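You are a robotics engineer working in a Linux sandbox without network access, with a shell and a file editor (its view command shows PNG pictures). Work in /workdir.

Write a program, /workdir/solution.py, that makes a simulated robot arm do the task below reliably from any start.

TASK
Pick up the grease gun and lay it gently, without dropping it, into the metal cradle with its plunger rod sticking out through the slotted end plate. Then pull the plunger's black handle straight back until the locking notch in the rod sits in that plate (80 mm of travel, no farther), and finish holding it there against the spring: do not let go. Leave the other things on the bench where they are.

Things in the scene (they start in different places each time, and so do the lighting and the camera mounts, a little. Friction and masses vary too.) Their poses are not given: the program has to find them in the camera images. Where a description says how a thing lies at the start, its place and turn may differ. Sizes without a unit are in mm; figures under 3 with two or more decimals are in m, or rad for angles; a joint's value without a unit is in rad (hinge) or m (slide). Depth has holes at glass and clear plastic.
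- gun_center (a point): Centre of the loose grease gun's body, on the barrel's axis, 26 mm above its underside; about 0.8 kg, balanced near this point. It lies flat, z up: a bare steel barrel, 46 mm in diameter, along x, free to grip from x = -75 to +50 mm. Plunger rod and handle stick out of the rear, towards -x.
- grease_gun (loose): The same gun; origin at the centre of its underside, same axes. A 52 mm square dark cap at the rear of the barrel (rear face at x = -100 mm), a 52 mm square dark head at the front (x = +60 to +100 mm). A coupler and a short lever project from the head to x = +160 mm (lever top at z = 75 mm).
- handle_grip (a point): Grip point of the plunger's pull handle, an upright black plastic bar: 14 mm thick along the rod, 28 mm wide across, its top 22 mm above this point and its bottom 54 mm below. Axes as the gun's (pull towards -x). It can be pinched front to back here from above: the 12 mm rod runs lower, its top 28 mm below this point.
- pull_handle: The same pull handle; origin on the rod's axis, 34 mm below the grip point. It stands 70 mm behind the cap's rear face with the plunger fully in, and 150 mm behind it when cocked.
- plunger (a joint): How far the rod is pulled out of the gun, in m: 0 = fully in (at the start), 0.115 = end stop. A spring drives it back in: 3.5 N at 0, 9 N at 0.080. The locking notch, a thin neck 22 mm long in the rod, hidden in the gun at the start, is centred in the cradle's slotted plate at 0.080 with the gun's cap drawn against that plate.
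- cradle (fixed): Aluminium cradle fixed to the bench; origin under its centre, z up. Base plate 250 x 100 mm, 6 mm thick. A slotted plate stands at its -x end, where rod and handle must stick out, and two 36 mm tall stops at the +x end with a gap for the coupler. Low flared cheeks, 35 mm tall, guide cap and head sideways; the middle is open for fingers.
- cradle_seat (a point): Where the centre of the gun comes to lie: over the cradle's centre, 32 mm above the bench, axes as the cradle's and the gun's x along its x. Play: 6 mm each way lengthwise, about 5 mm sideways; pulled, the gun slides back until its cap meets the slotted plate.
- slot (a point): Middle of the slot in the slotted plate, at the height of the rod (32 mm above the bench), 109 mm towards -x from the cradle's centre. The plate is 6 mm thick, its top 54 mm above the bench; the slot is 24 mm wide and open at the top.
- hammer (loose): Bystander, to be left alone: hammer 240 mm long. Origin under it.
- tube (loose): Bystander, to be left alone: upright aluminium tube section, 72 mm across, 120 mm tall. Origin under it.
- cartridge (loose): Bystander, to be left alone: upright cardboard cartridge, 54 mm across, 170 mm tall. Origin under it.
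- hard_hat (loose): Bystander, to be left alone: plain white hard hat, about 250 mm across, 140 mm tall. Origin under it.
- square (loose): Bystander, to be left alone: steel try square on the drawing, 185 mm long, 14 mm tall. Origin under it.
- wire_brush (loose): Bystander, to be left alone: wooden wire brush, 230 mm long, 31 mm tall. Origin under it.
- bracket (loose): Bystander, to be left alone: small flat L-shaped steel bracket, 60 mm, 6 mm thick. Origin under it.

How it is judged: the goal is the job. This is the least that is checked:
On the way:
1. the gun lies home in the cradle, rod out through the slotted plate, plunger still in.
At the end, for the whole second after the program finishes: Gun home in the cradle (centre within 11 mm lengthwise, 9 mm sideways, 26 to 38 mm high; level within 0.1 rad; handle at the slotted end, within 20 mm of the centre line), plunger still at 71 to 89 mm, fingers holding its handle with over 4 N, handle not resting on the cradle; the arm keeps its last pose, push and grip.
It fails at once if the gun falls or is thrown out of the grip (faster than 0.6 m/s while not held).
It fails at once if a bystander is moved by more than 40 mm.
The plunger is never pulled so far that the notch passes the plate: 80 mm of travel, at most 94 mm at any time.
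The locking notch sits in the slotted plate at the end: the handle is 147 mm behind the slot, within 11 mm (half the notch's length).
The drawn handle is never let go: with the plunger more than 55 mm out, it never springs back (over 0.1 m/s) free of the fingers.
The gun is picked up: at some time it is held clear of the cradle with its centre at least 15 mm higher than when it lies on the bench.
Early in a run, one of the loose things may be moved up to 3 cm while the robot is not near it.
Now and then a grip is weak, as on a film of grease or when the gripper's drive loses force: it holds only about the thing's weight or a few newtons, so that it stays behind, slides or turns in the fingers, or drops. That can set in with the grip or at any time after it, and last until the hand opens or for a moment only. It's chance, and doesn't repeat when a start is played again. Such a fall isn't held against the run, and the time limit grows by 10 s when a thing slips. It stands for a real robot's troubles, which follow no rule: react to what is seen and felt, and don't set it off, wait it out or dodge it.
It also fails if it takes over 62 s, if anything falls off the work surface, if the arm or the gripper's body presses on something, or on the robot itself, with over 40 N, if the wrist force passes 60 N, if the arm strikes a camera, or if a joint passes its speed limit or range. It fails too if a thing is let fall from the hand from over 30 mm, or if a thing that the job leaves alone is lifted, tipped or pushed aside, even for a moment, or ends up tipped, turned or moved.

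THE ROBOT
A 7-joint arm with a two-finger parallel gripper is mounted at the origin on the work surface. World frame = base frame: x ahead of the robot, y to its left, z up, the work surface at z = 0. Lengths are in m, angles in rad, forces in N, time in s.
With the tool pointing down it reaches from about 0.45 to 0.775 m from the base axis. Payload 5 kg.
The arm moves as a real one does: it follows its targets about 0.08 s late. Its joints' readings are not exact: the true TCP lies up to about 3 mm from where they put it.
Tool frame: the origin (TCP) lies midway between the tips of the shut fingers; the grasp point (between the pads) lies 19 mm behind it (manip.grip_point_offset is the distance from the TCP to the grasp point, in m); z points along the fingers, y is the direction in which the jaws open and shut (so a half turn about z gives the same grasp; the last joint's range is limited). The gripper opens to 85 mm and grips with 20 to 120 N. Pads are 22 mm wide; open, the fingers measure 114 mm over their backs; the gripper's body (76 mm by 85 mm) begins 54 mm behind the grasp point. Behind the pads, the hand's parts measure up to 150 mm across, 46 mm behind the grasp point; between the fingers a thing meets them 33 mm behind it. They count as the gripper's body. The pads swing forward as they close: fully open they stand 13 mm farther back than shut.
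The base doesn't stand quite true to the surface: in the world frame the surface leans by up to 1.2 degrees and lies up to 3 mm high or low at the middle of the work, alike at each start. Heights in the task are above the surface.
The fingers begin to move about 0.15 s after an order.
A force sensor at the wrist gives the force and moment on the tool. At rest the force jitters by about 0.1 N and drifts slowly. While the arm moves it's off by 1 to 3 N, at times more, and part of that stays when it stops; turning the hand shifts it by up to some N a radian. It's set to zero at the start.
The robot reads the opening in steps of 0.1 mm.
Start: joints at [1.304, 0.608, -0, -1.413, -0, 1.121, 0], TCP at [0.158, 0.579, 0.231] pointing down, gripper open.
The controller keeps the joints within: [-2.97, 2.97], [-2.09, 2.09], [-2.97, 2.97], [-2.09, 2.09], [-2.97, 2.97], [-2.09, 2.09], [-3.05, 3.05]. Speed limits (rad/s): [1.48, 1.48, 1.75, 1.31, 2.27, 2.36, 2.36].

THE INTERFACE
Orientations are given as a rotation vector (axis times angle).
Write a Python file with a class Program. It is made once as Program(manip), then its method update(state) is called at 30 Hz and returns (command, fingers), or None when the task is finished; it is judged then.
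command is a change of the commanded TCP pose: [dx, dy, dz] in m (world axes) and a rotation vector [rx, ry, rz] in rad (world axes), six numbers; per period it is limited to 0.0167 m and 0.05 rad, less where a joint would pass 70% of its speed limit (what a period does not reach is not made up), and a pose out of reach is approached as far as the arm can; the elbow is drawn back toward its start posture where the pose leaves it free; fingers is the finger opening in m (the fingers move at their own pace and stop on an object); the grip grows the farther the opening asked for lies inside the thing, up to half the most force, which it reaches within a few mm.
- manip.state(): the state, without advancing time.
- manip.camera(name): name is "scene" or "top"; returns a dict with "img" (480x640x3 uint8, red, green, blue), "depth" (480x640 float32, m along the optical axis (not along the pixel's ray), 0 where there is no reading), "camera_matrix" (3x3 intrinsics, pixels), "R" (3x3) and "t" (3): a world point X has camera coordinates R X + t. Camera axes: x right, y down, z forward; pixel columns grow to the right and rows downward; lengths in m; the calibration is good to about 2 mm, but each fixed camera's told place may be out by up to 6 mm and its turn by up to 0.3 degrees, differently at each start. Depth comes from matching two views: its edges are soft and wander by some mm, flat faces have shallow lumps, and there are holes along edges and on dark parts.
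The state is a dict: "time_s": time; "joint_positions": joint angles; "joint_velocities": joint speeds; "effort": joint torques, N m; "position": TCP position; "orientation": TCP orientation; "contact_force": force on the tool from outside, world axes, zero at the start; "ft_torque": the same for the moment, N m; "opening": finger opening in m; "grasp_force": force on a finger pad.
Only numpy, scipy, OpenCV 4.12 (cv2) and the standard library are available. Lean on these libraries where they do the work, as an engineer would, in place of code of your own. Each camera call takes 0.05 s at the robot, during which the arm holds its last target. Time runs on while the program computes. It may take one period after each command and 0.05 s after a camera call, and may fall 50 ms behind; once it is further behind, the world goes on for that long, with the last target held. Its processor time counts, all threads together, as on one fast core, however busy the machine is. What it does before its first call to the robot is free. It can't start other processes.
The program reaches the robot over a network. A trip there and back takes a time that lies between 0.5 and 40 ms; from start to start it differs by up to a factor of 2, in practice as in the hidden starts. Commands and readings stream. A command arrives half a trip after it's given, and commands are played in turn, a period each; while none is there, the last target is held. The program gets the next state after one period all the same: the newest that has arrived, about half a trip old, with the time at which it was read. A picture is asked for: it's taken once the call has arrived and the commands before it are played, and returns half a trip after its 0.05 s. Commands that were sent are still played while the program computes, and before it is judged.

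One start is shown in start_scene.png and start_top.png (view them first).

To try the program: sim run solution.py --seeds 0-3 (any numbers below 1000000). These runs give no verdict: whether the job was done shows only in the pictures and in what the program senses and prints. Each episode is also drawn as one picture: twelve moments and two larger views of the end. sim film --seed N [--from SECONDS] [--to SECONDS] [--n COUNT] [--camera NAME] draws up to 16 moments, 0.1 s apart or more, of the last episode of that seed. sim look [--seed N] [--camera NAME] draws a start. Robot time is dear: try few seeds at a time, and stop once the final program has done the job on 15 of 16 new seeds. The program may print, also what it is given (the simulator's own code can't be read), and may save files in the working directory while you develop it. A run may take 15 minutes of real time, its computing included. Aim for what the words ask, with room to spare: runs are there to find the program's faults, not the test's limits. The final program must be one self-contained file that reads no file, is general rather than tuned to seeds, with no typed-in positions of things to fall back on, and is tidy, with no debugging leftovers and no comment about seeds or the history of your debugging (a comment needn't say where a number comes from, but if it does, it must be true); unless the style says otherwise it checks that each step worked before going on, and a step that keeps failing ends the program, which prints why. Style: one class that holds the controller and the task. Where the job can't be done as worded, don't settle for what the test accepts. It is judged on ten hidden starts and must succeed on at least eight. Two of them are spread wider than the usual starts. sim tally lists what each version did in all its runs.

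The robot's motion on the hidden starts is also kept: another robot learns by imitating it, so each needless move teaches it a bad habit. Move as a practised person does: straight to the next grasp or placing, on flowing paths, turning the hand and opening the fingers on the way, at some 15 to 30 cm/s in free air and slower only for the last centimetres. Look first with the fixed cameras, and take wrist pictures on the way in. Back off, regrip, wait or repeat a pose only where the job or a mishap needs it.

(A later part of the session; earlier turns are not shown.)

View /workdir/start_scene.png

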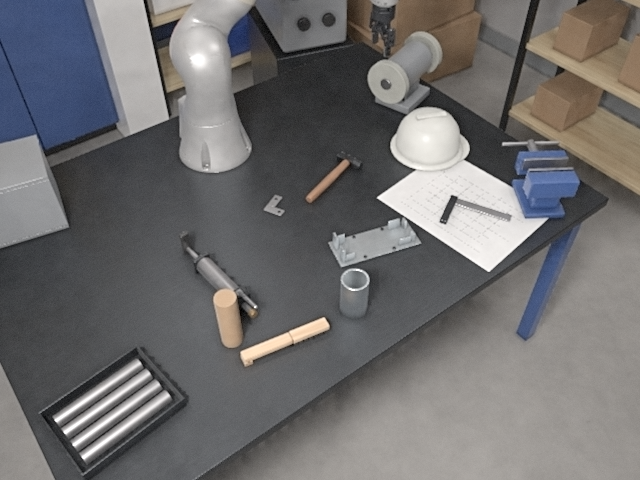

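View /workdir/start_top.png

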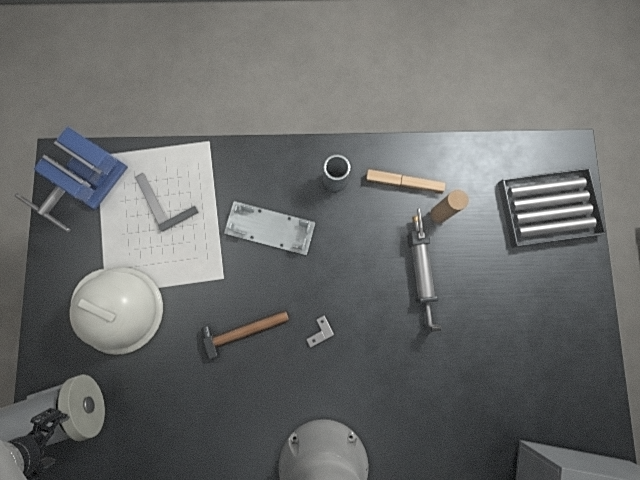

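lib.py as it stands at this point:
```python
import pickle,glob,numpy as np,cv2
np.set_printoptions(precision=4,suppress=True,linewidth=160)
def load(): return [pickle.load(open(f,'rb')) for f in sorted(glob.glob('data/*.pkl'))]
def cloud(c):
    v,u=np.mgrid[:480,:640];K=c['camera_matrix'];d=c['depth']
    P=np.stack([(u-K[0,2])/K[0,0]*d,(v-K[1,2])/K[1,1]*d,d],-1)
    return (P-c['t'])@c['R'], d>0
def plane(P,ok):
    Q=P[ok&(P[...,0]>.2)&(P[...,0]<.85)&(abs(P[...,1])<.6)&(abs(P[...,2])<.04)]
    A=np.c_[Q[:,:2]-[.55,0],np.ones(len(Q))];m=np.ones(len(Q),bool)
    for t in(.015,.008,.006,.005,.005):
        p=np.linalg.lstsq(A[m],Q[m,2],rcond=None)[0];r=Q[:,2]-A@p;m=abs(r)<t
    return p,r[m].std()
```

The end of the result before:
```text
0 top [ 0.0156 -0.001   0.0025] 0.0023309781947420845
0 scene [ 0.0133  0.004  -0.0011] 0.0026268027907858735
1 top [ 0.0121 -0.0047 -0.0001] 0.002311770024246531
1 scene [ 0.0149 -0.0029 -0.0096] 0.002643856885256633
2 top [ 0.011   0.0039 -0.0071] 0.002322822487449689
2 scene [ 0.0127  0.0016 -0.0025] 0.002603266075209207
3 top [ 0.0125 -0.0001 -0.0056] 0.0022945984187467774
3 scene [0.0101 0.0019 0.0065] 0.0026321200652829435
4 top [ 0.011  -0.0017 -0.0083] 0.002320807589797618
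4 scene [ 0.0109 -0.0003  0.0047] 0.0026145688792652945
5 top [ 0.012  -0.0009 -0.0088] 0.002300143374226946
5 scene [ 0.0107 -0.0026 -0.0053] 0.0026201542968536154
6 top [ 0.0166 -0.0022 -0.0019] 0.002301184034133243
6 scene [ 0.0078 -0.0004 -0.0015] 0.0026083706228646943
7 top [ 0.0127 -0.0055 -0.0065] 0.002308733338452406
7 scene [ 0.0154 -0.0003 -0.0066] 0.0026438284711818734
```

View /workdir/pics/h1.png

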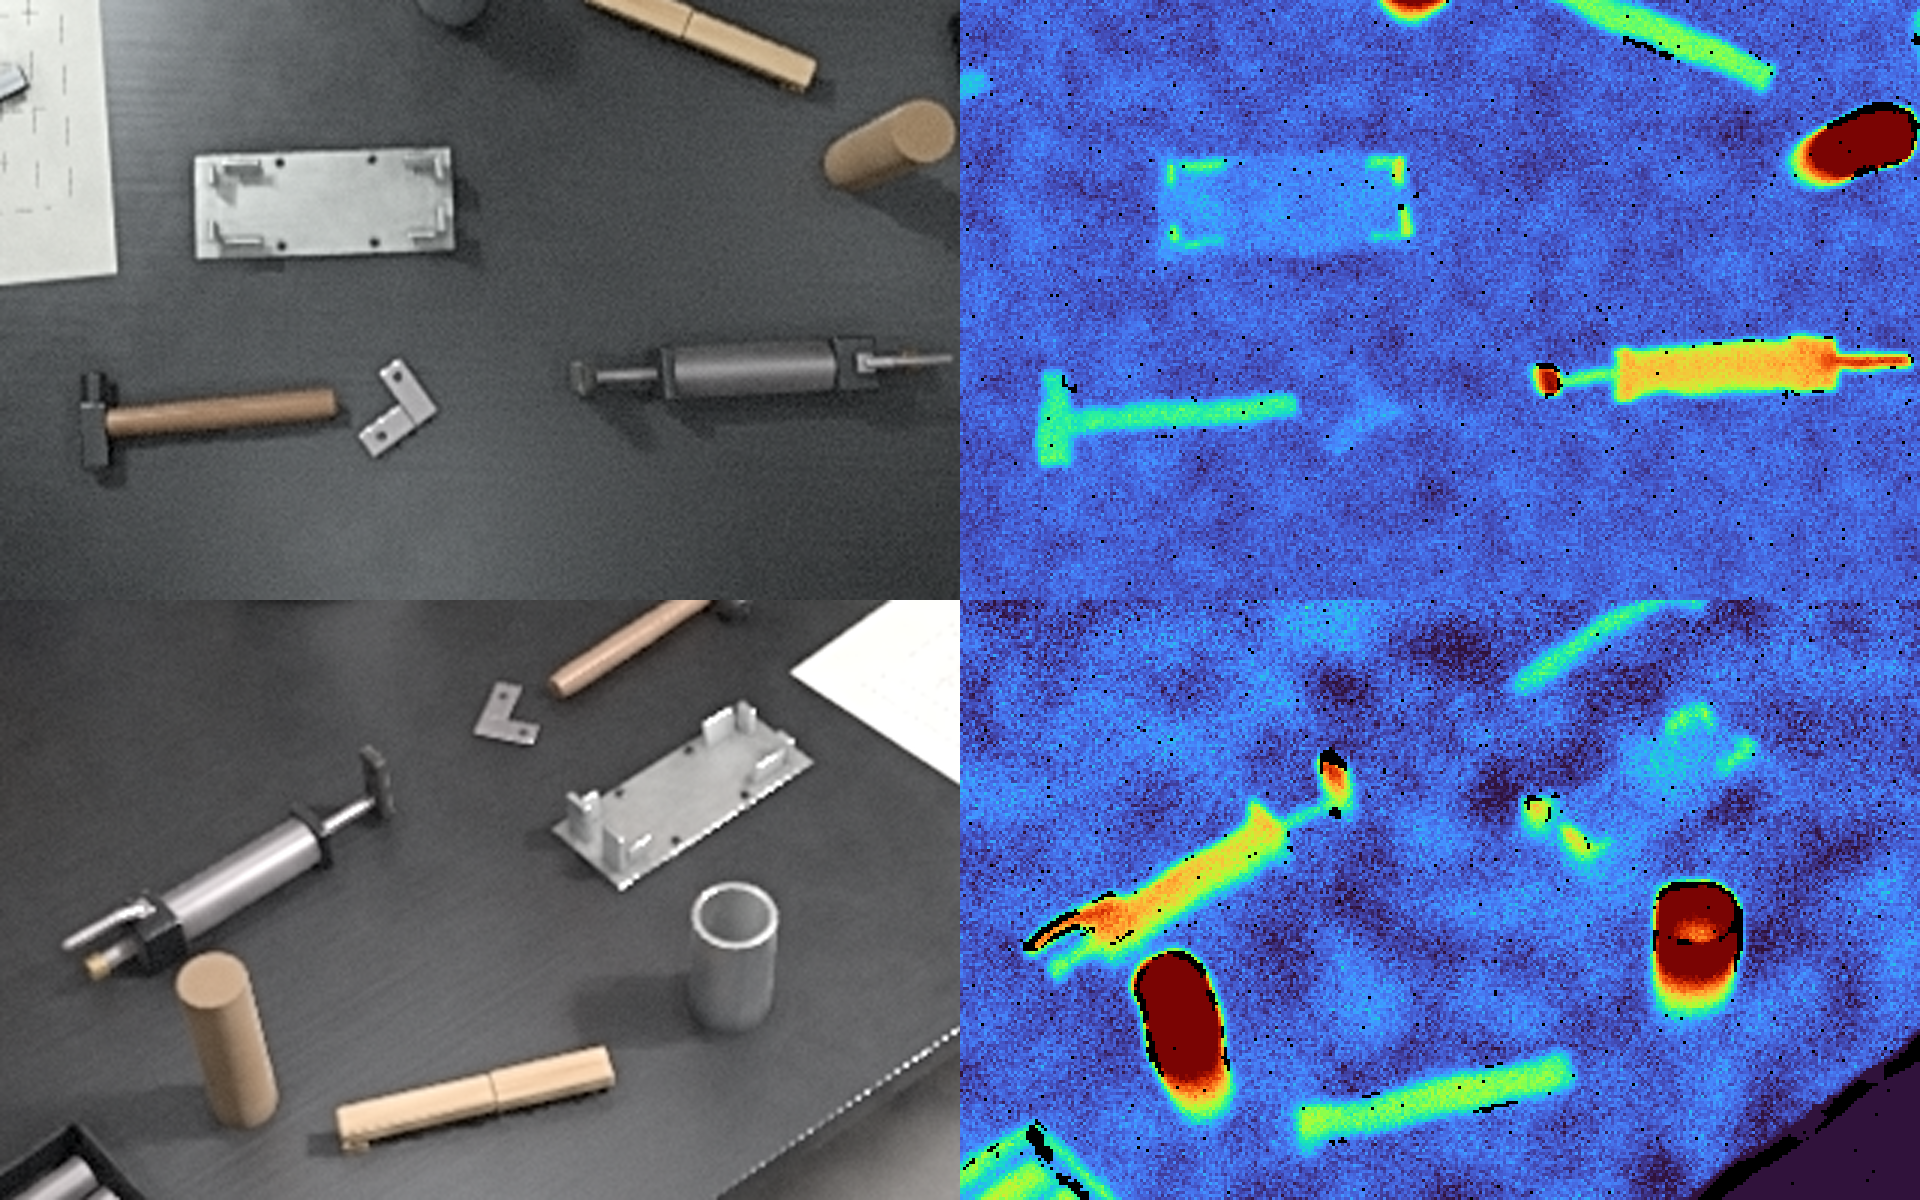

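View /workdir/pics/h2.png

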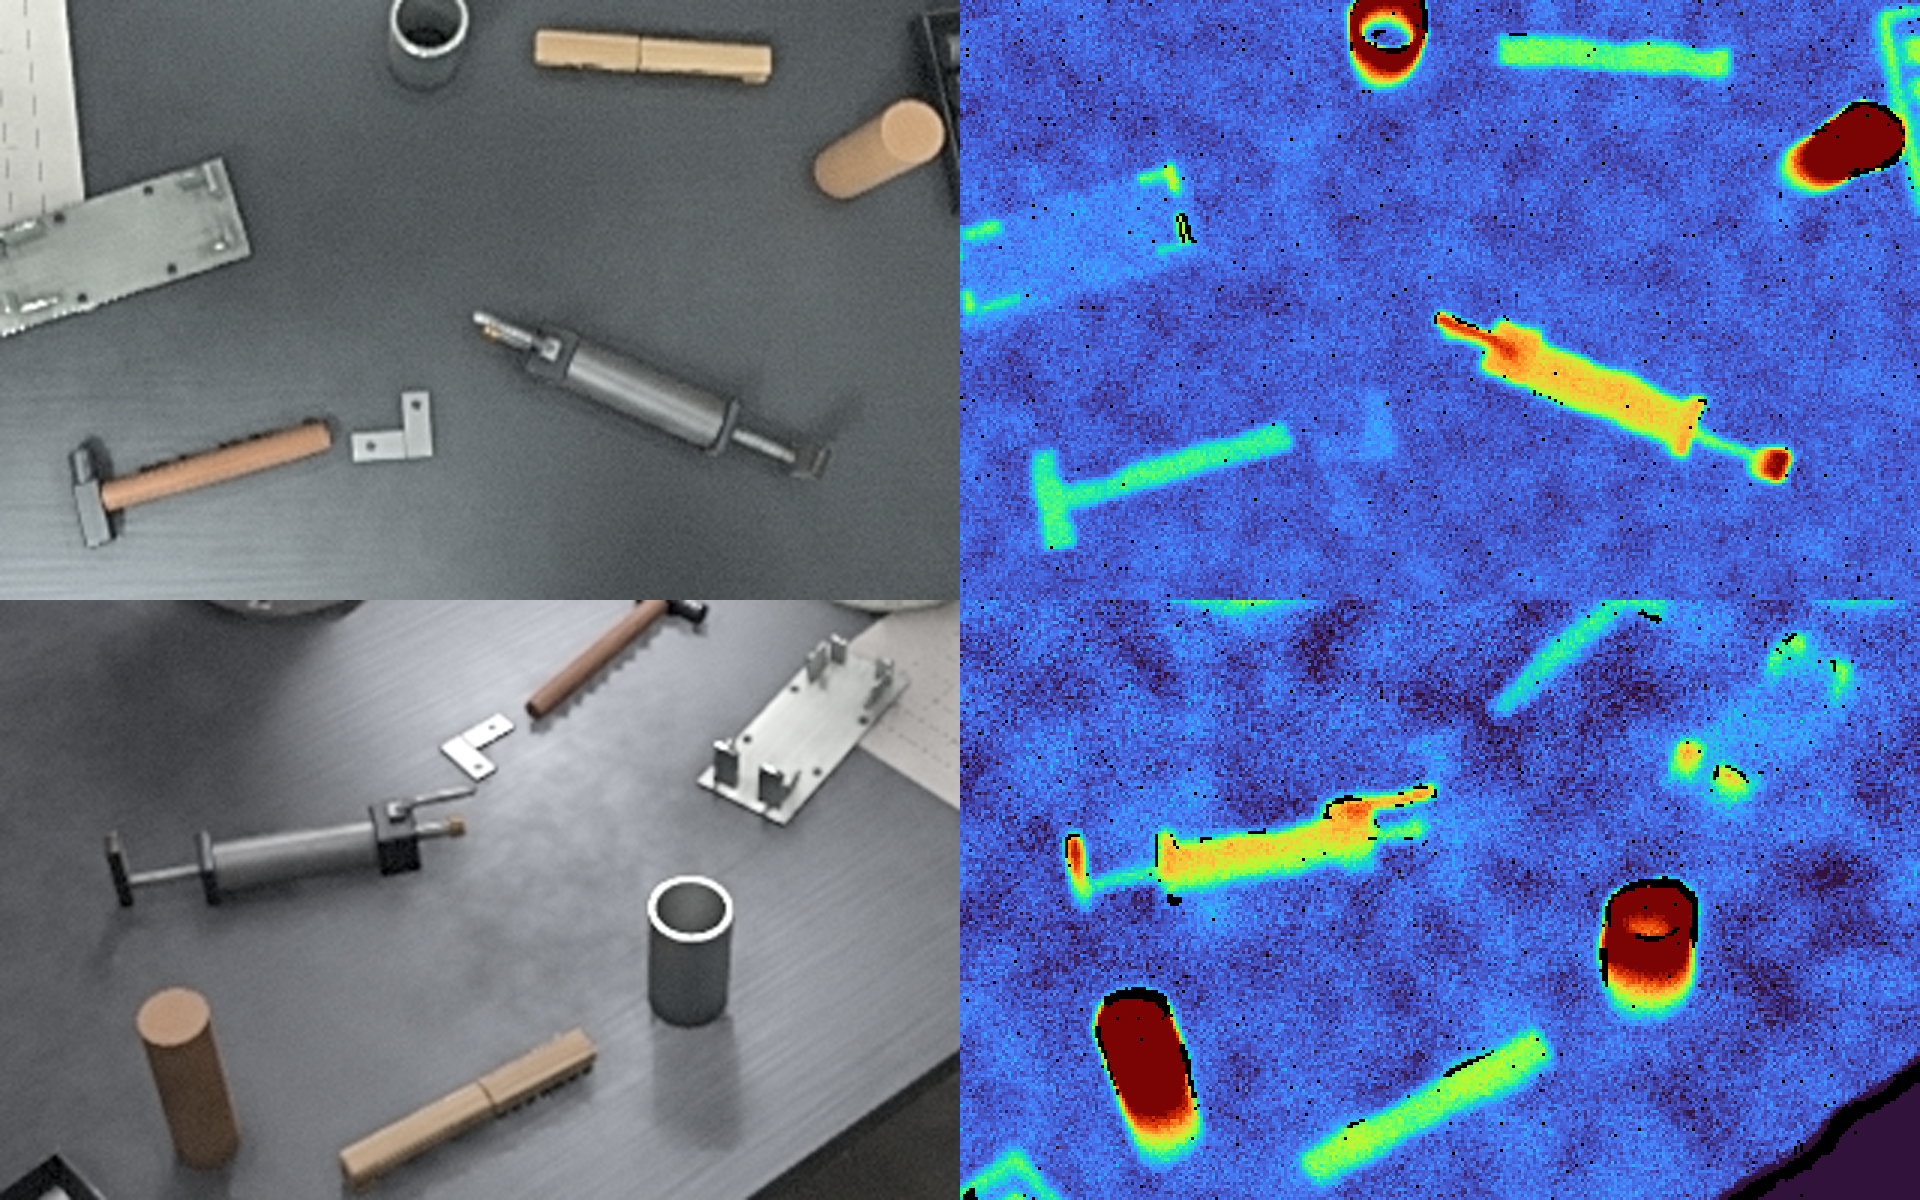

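```bash
cd /workdir; cat >> lib.py <<'E'
from scipy.spatial.transform import Rotation as Rot
def level(c):
    """camera in a frame whose z=0 is the bench"""
    P,ok=cloud(c);p,_=plane(P,ok)
    n=np.array([-p[0],-p[1],1]);n/=np.linalg.norm(n)
    A=Rot.align_vectors([[0,0,1]],[n])[0].as_matrix()
    o=-c['R'].T@c['t']; h=(o-[.55,0,p[2]])@n
    o2=np.array([o[0]-.0125*(o[2]),o[1]+.0007*o[2],h]) 
    R=c['R']@A.T
    return dict(c,R=R,t=-R@o2)
def proj(c,X):
    Y=(X@c['R'].T+c['t'])@c['camera_matrix'].T
    return (Y[...,:2]/Y[...,2:]).astype('f4')
def ortho(c,pose,z,hx,hy,res,img=None):
    y,x=np.mgrid[-hy:hy+1e-9:res,-hx:hx+1e-9:res]
    cs,sn=np.cos(pose[2]),np.sin(pose[2])
    X=np.stack([pose[0]+cs*x-sn*y,pose[1]+sn*x+cs*y,x*0+z],-1)
    return cv2.remap(c['img'] if img is None else img,proj(c,X),None,cv2.INTER_CUBIC)
E
cat > v3.py <<'E'
from lib import *
import time
D=load()
res=.004;x0,y0=.2,-.7;NX,NY=190,350
def hmap(c):
    P,ok=cloud(c);P=P[ok];i=np.round((P[:,:2]-[x0,y0])/res).astype(int)
    m=(i>=0).all(1)&(i[:,0]<NX)&(i[:,1]<NY)
    H=np.zeros((NY,NX),'f4');np.maximum.at(H,(i[m,1],i[m,0]),P[m,2]);return H
def tmpl(boxes,a,r):
    y,x=np.mgrid[-r:r+1,-r:r+1]*res*1000
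    u=np.cos(a)*x+np.sin(a)*y;v=-np.sin(a)*x+np.cos(a)*y
    T=np.zeros(x.shape,'f4');M=T.copy()
    for (xa,xb,ya,yb,h) in boxes:
        m=(u>=xa)&(u<=xb)&(abs(v)>=ya)&(abs(v)<=yb);T[m]=h/1000;M[m]=1
    return T,M
GUN=[(-190,175,0,45,0),(-100,100,0,24,48),(60,100,0,26,54),(-170,-100,0,5,30),(-177,-163,0,14,75),(80,160,0,5,70)]
CR=[(-135,135,0,58,0),(-125,125,0,50,6),(-113,-105,12,42,42),(105,113,16,42,28),(-106,-75,33,41,24),(55,106,33,41,24)]
out=[];outg=[];poses=[]
for k,d in enumerate(D):
    c=level(d['top']);s=level(d['scene']);H=np.minimum(hmap(c),.09)
    r=[]
    for B,R in((GUN,50),(CR,37)):
        best=[];t=time.time()
        for a in np.radians(np.arange(0,360,4)):
            T,M=tmpl(B,a,R);S=cv2.matchTemplate(H,T,cv2.TM_SQDIFF,mask=M)/M.sum();mn,_,l,_=cv2.minMaxLoc(S)
            best.append((mn**.5,x0+(l[0]+R)*res,y0+(l[1]+R)*res,a))
        best.sort();b=best[0];alt=[q for q in best if abs(np.sin((q[3]-b[3])/2))>.3][0];r.append(b[1:])
        print(k,np.array(b),np.degrees(b[3]),np.hypot(b[1],b[2]).round(3),np.array(alt),round(time.time()-t,2))
    poses.append(r)
    out.append(np.hstack([ortho(q,r[1],.006,.15,.07,.0006) for q in(c,s)]))
    outg.append(np.hstack([ortho(q,r[0],.04,.2,.055,.0008) for q in(c,s)]))
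pickle.dump(poses,open('poses.pk','wb'))
cv2.imwrite('pics/o.png',np.hstack([np.vstack(out[:4]),np.vstack(out[4:])])[...,::-1])
cv2.imwrite('pics/og.png',np.hstack([np.vstack(outg[:4]),np.vstack(outg[4:])])[...,::-1])
E
python3 v3.py
```

View /workdir/pics/o.png

View /workdir/pics/og.png

```text
0 [ 0.0147  0.528  -0.312   0.7679] 44.0 0.613 [ 0.018   0.532  -0.308   3.9095] 0.57
0 [0.0052 0.456  0.04   1.3265] 76.0 0.458 [0.0062 0.456  0.036  4.468 ] 0.56
1 [ 0.0128  0.404  -0.336   4.8171] 276.0 0.525 [ 0.0167  0.404  -0.34    1.6755] 0.57
1 [0.0056 0.556  0.076  1.6057] 92.0 0.561 [0.0064 0.552  0.076  4.7473] 0.61
2 [ 0.0167  0.4    -0.224   1.1868] 68.0 0.458 [ 0.0173  0.4    -0.216   4.2586] 0.58
2 [0.0058 0.54   0.264  1.885 ] 108.0 0.601 [0.0063 0.54   0.26   5.0265] 0.58
3 [ 0.0134  0.528  -0.348   4.0492] 232.00000000000003 0.632 [ 0.0178  0.532  -0.344   0.9076] 0.62
3 [0.005  0.66   0.116  1.2566] 72.0 0.67 [0.0061 0.66   0.116  4.3982] 0.58
4 [ 0.0127  0.436  -0.416   5.1662] 296.0 0.603 [ 0.0168  0.44   -0.424   2.0246] 0.64
4 [0.0058 0.632  0.044  1.3265] 76.0 0.634 [0.0065 0.632  0.044  4.468 ] 0.65
5 [ 0.0174  0.4    -0.232   3.9095] 224.0 0.462 [ 0.0181  0.404  -0.228   0.7679] 0.7
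5 [0.0056 0.568  0.12   1.3963] 80.0 0.581 [0.0062 0.568  0.12   4.5379] 0.73
6 [ 0.0126  0.488  -0.22    5.236 ] 300.0 0.535 [ 0.0167  0.484  -0.216   2.0944] 0.73
6 [0.0053 0.556  0.196  1.3963] 80.0 0.59 [0.0063 0.552  0.192  4.5379] 0.61
7 [ 0.0147  0.444  -0.224   0.5585] 32.0 0.497 [ 0.0178  0.456  -0.216   3.7001] 0.58
7 [0.0056 0.424  0.184  1.4661] 84.0 0.462 [0.0063 0.42   0.188  4.6077] 0.6
```

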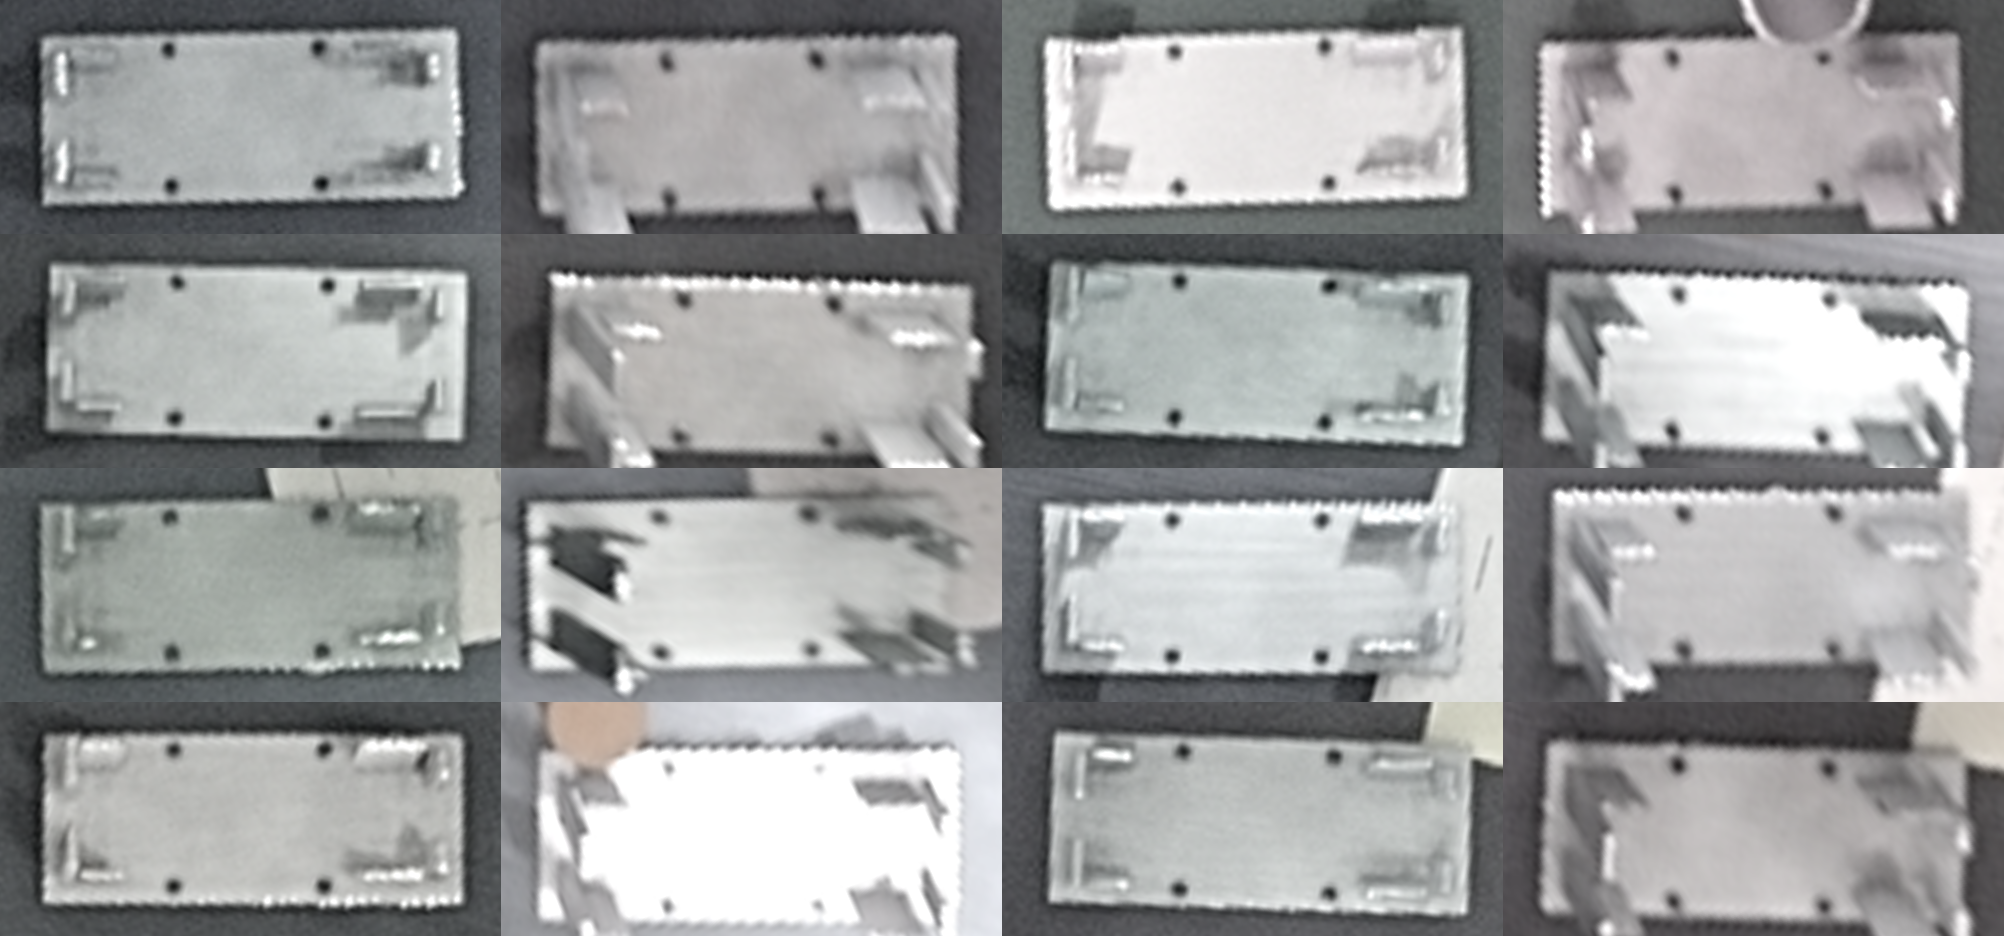

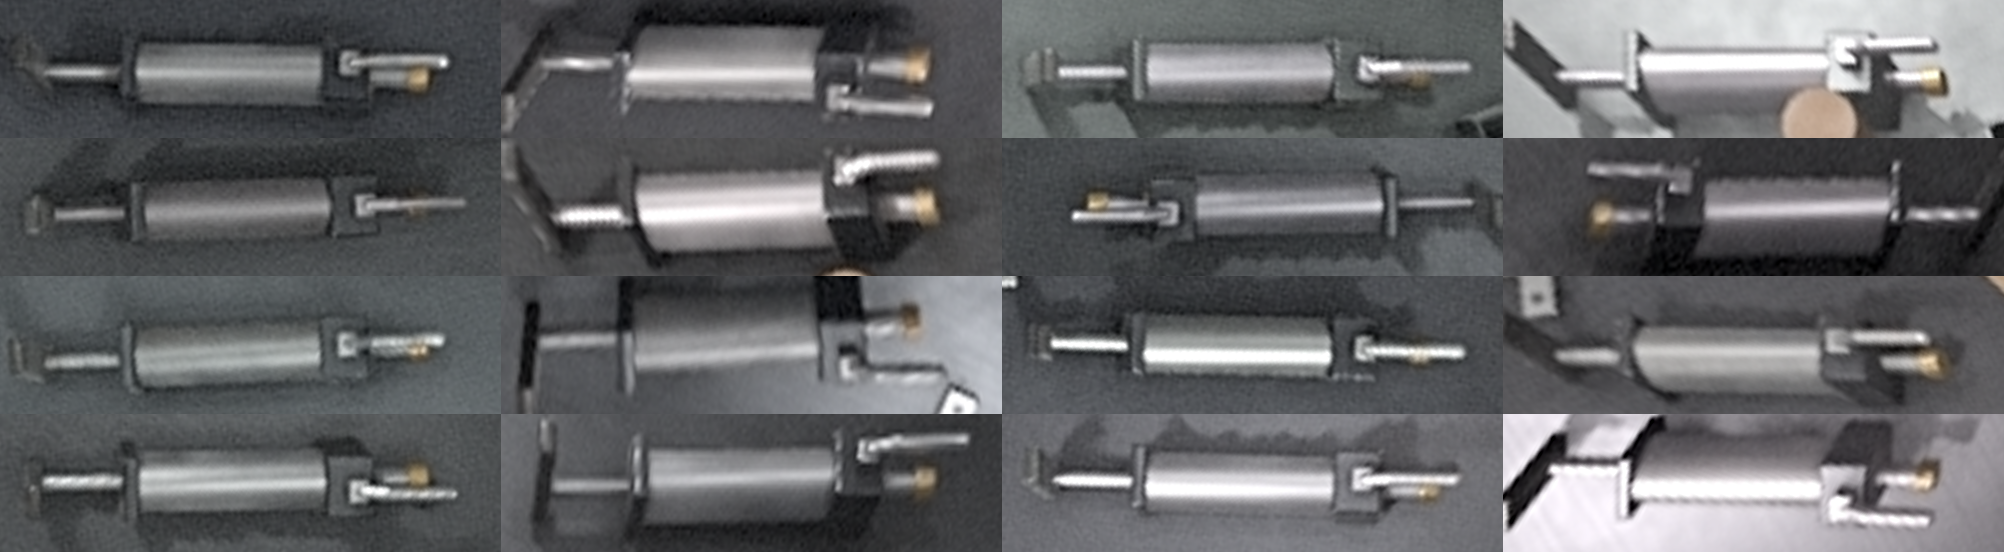

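```bash
cd /workdir; sed -i 's/o\[0\]-.0125\*(o\[2\]),o\[1\]+.0007\*o\[2\]/o[0]+.0125*o[2],o[1]-.0007*o[2]/' lib.py; cat > v4.py <<'E'
from lib import *
D=load();out=[];pl=[]
for k,d in enumerate(D):
    row=[]
    for n in('top','scene'):
        c=level(d[n]);row.append(ortho(c,(0,0,0),.005,.17,.17,.0008))
        P,ok=cloud(c);P=P[ok];r=np.hypot(P[:,0],P[:,1]);m=(r<.2)&(P[:,2]<.4)
        if k<2:
            im=np.full((840,400,3),255,'u1')
            for q,rr in zip(P[m],r[m]): cv2.circle(im,(int(rr*2000),int(800-q[2]*2000)),0,(0,0,0))
            for z in range(0,400,50): cv2.line(im,(0,800-2*z),(400,800-2*z),(0,0,255));cv2.line(im,(2*z,0),(2*z,840),(255,0,0))
            pl.append(im)
    out.append(np.hstack(row))
cv2.imwrite('pics/b.png',np.vstack([np.hstack(out[i:i+2]) for i in (0,2,4)])[...,::-1])
cv2.imwrite('pics/b2.png',np.hstack(pl))
E
python3 v4.py
```

View /workdir/pics/b.png

View /workdir/pics/b2.png

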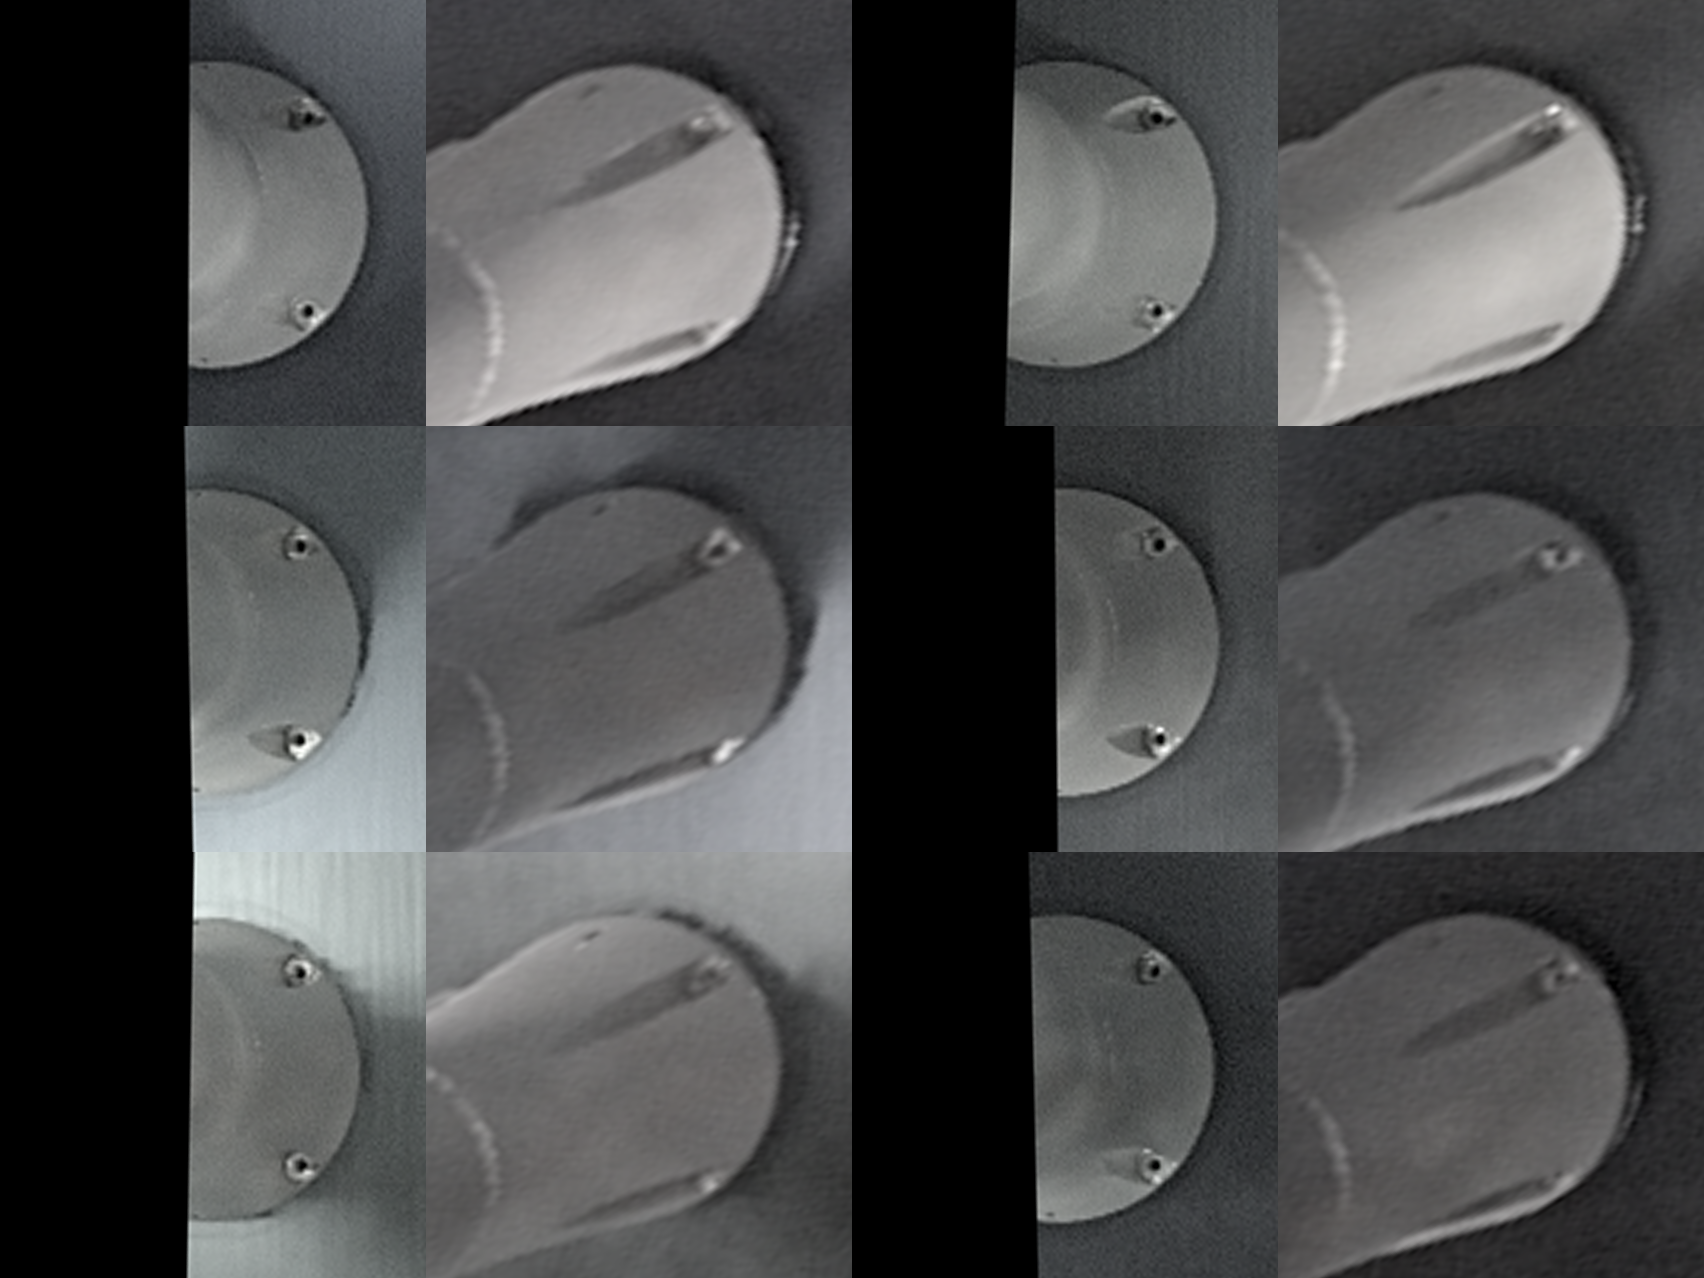

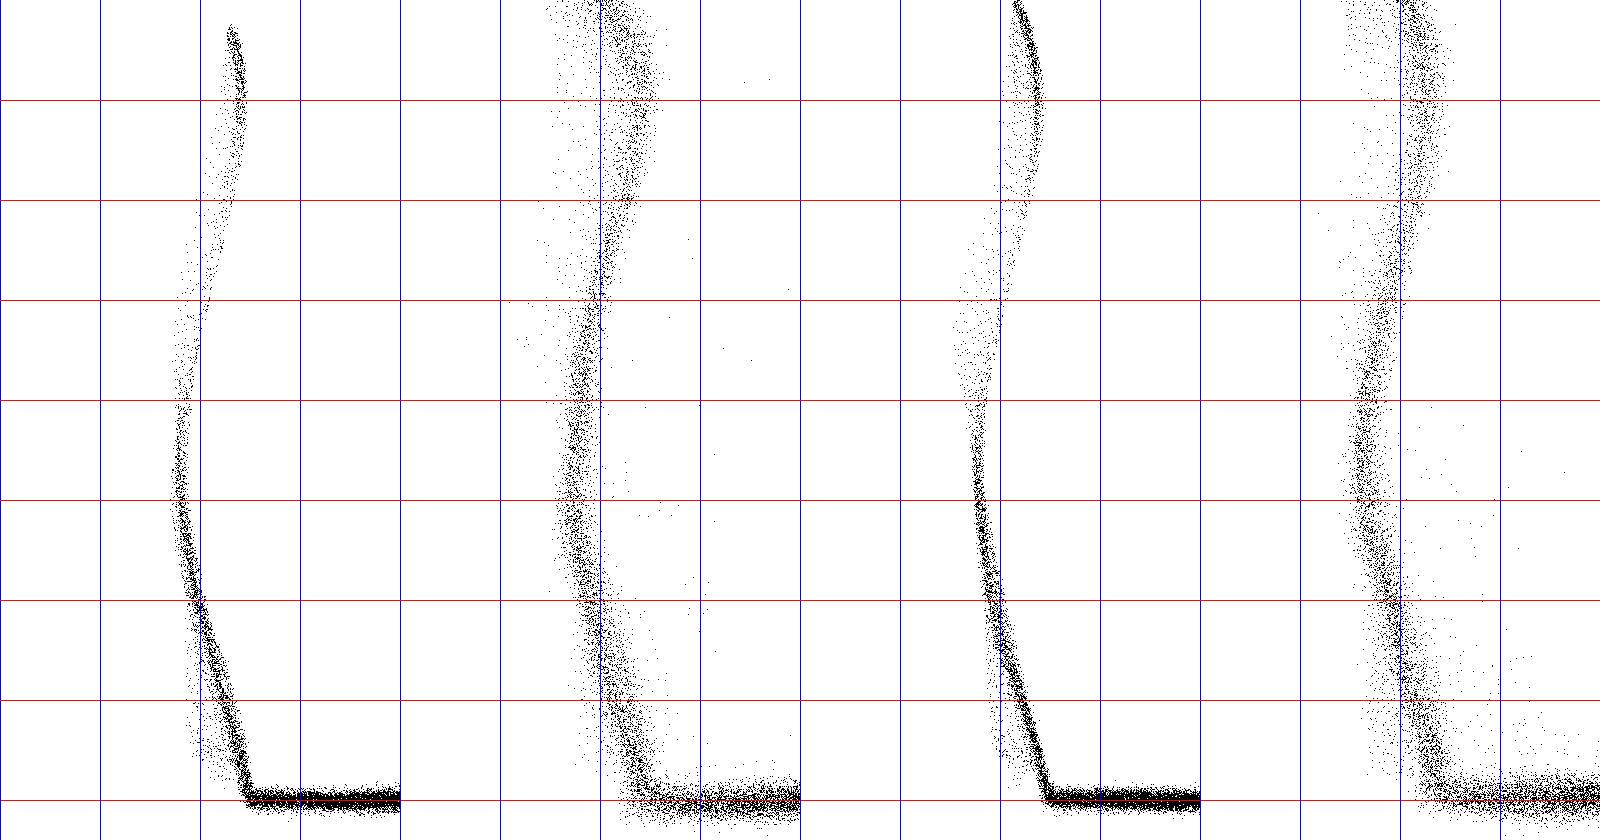

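```bash
cd /workdir; cat > v5.py <<'E'
from lib import *
from scipy import ndimage as ni, optimize
D=load();poses=pickle.load(open('poses.pk','rb'))
def dots(c,pose,pts,z,span,turns):
    res=.001;hx,hy=np.abs(pts).max(0)+span+.02
    hx=round(hx,3);hy=round(hy,3)
    g=np.log(ortho(c,pose,z,hx,hy,res).mean(2)+20)
    s=2.5
    a,b,cc=[ni.gaussian_filter(g,s,order=o) for o in((0,2),(2,0),(1,1))]
    Rm=np.maximum((a+b)/2-np.hypot((a-b)/2,cc),0)*s*s
    def score(x,y,t):
        return sum(np.sqrt(ni.map_coordinates(Rm,[(y+np.sin(t)*p[0]+np.cos(t)*p[1]+hy)/res,(x+np.cos(t)*p[0]-np.sin(t)*p[1]+hx)/res],order=1)) for p in pts)/len(pts)
    G=np.array(np.meshgrid(np.arange(-span,span,.001),np.arange(-span,span,.001),turns)).reshape(3,-1)
    S=score(*G);b0=G[:,S.argmax()]
    far=S[np.hypot(G[0]-b0[0],G[1]-b0[1])>.006].max()
    G=b0[:,None]+np.array(np.meshgrid(np.arange(-5,6)*.0002,np.arange(-5,6)*.0002,np.arange(-5,6)*.002*(len(turns)>1))).reshape(3,-1)
    S=score(*G);b0=G[:,S.argmax()]
    cs,sn=np.cos(pose[2]),np.sin(pose[2])
    return np.array([pose[0]+cs*b0[0]-sn*b0[1],pose[1]+sn*b0[0]+cs*b0[1],pose[2]+b0[2]]),S.max(),far
B=np.array([[45,41],[45,-41],[-45,41],[-45,-41]])/1e3
acc=[];ref=None
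for k,d in enumerate(D):
    c=level(d['top']);s=level(d['scene'])
    h,q,f=dots(c,(.0778,0,0),np.array([[0,.0778],[0,-.0778]]),.025,.018,[0.])
    off=h[:2]-[.0778,0]
    ct,q2,f2=dots(c,poses[k][1],B,.007,.014,np.arange(-6,7)*.015)
    cs_,q3,f3=dots(s,poses[k][1],B,.007,.018,np.arange(-6,7)*.015)
    print(k,'base',off*1e3,round(q,2),round(f,2),'cr',ct,round(q2,2),round(f2,2),'scene-top',(cs_-ct)*1e3,round(q3,2),round(f3,2))
    # fixed scenery: tray and vise displacement
    o=[]
    for ctr in((.72,-.72),(.78,.68),(.15,.6)):
        im=ortho(c,(ctr[0]+off[0],ctr[1]+off[1],0),.04,.13,.13,.002,img=(cloud(c)[0][...,2]*(c['depth']>0)).clip(0,.1).astype('f4'));o.append(im)
    if ref is None: ref=o
    print('    scenery',np.array([cv2.phaseCorrelate(ni.gaussian_filter(a,2),ni.gaussian_filter(b,2),cv2.createHanningWindow(a.shape,5))[0] for a,b in zip(ref,o)]).ravel()*2)
    P,ok=cloud(c);P=P[ok]-[ct[0],ct[1],0];P=Rot.from_euler('z',-ct[2]).apply(P);acc.append(P[(abs(P[:,0])<.15)&(abs(P[:,1])<.07)])
P=np.vstack(acc)
im=np.full((1200,1500,3),255,'u1')
for p in P:
    col=tuple(int(v) for v in cv2.applyColorMap(np.array([[np.clip(p[2]/.056*255,0,255)]],'u1'),cv2.COLORMAP_TURBO)[0,0])
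    cv2.circle(im,(int(750+p[0]*5000),int(350+p[1]*5000)),2,col,-1)
    cv2.circle(im,(int(750+p[0]*5000),int(1100-p[2]*5000)),1,(0,0,0),-1)
for x in range(-150,151,10): cv2.line(im,(750+5*x,0),(750+5*x,1200),(0,0,0) if x%50==0 else (180,180,180))
for y in range(-70,71,10): cv2.line(im,(0,350+5*y),(1500,350+5*y),(180,180,180))
for y in range(0,71,10): cv2.line(im,(0,1100-5*y),(1500,1100-5*y),(180,180,180))
cv2.imwrite('pics/c.png',im)
E
python3 v5.py
```

View /workdir/pics/c.png

```text
0 base [5.  1.8] 0.54 0.19 cr [0.4673 0.0232 1.3365] 0.06 0.05 scene-top [  5.8498  30.9027 -51.    ] 0.14 0.11
    scenery [1. 1. 1. 1. 1. 1.]
1 base [2.  1.4] 0.58 0.26 cr [0.5686 0.0824 1.6547] 0.08 0.08 scene-top [ 6.4335 -6.5795 31.    ] 0.17 0.12
    scenery [1.0648 0.794  1.331  2.994  2.5766 2.5964]
2 base [-2.   3.2] 0.68 0.19 cr [0.5515 0.277  1.801 ] 0.09 0.08 scene-top [  1.0231   9.7956 -16.    ] 0.06 0.02
    scenery [ 6.514  -0.8572  2.2418  3.7011  1.6759  6.7487]
3 base [4.  2.2] 0.67 0.19 cr [0.6719 0.1039 1.3116] 0.1 0.08 scene-top [ 6.7942 13.1438 43.    ] 0.09 0.08
    scenery [ 0.8661 -2.9948  8.823   5.1386  6.6109  6.7613]
4 base [-1.   3.6] 0.48 0.21 cr [0.6433 0.0381 1.4035] 0.05 0.04 scene-top [   0.4953  -16.2011 -117.    ] 0.12 0.07
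    scenery [-2.8297 -4.6034  7.545   0.711   8.3368  2.1484]
5 base [0.  2.8] 0.62 0.17 cr [0.5817 0.1115 1.3963] 0.09 0.06 scene-top [  4.4949   2.4568 -88.    ] 0.17 0.11
    scenery [ 0.9529 -7.1846  8.5617  2.726   6.8216  6.9862]
6 base [-4.  -1.2] 0.51 0.23 cr [0.5724 0.2059 1.3613] 0.1 0.07 scene-top [  1.0219 -17.2394 133.    ] 0.08 0.07
    scenery [2.7782 1.6988 0.3183 3.362  0.514  1.9146]
7 base [-3.  2.] 0.64 0.16 cr [0.4398 0.193  1.5261] 0.11 0.08 scene-top [   3.3611   -4.3753 -160.    ] 0.13 0.1
    scenery [10.772   0.4986  0.8867 10.6692 -1.3931  8.5678]
```

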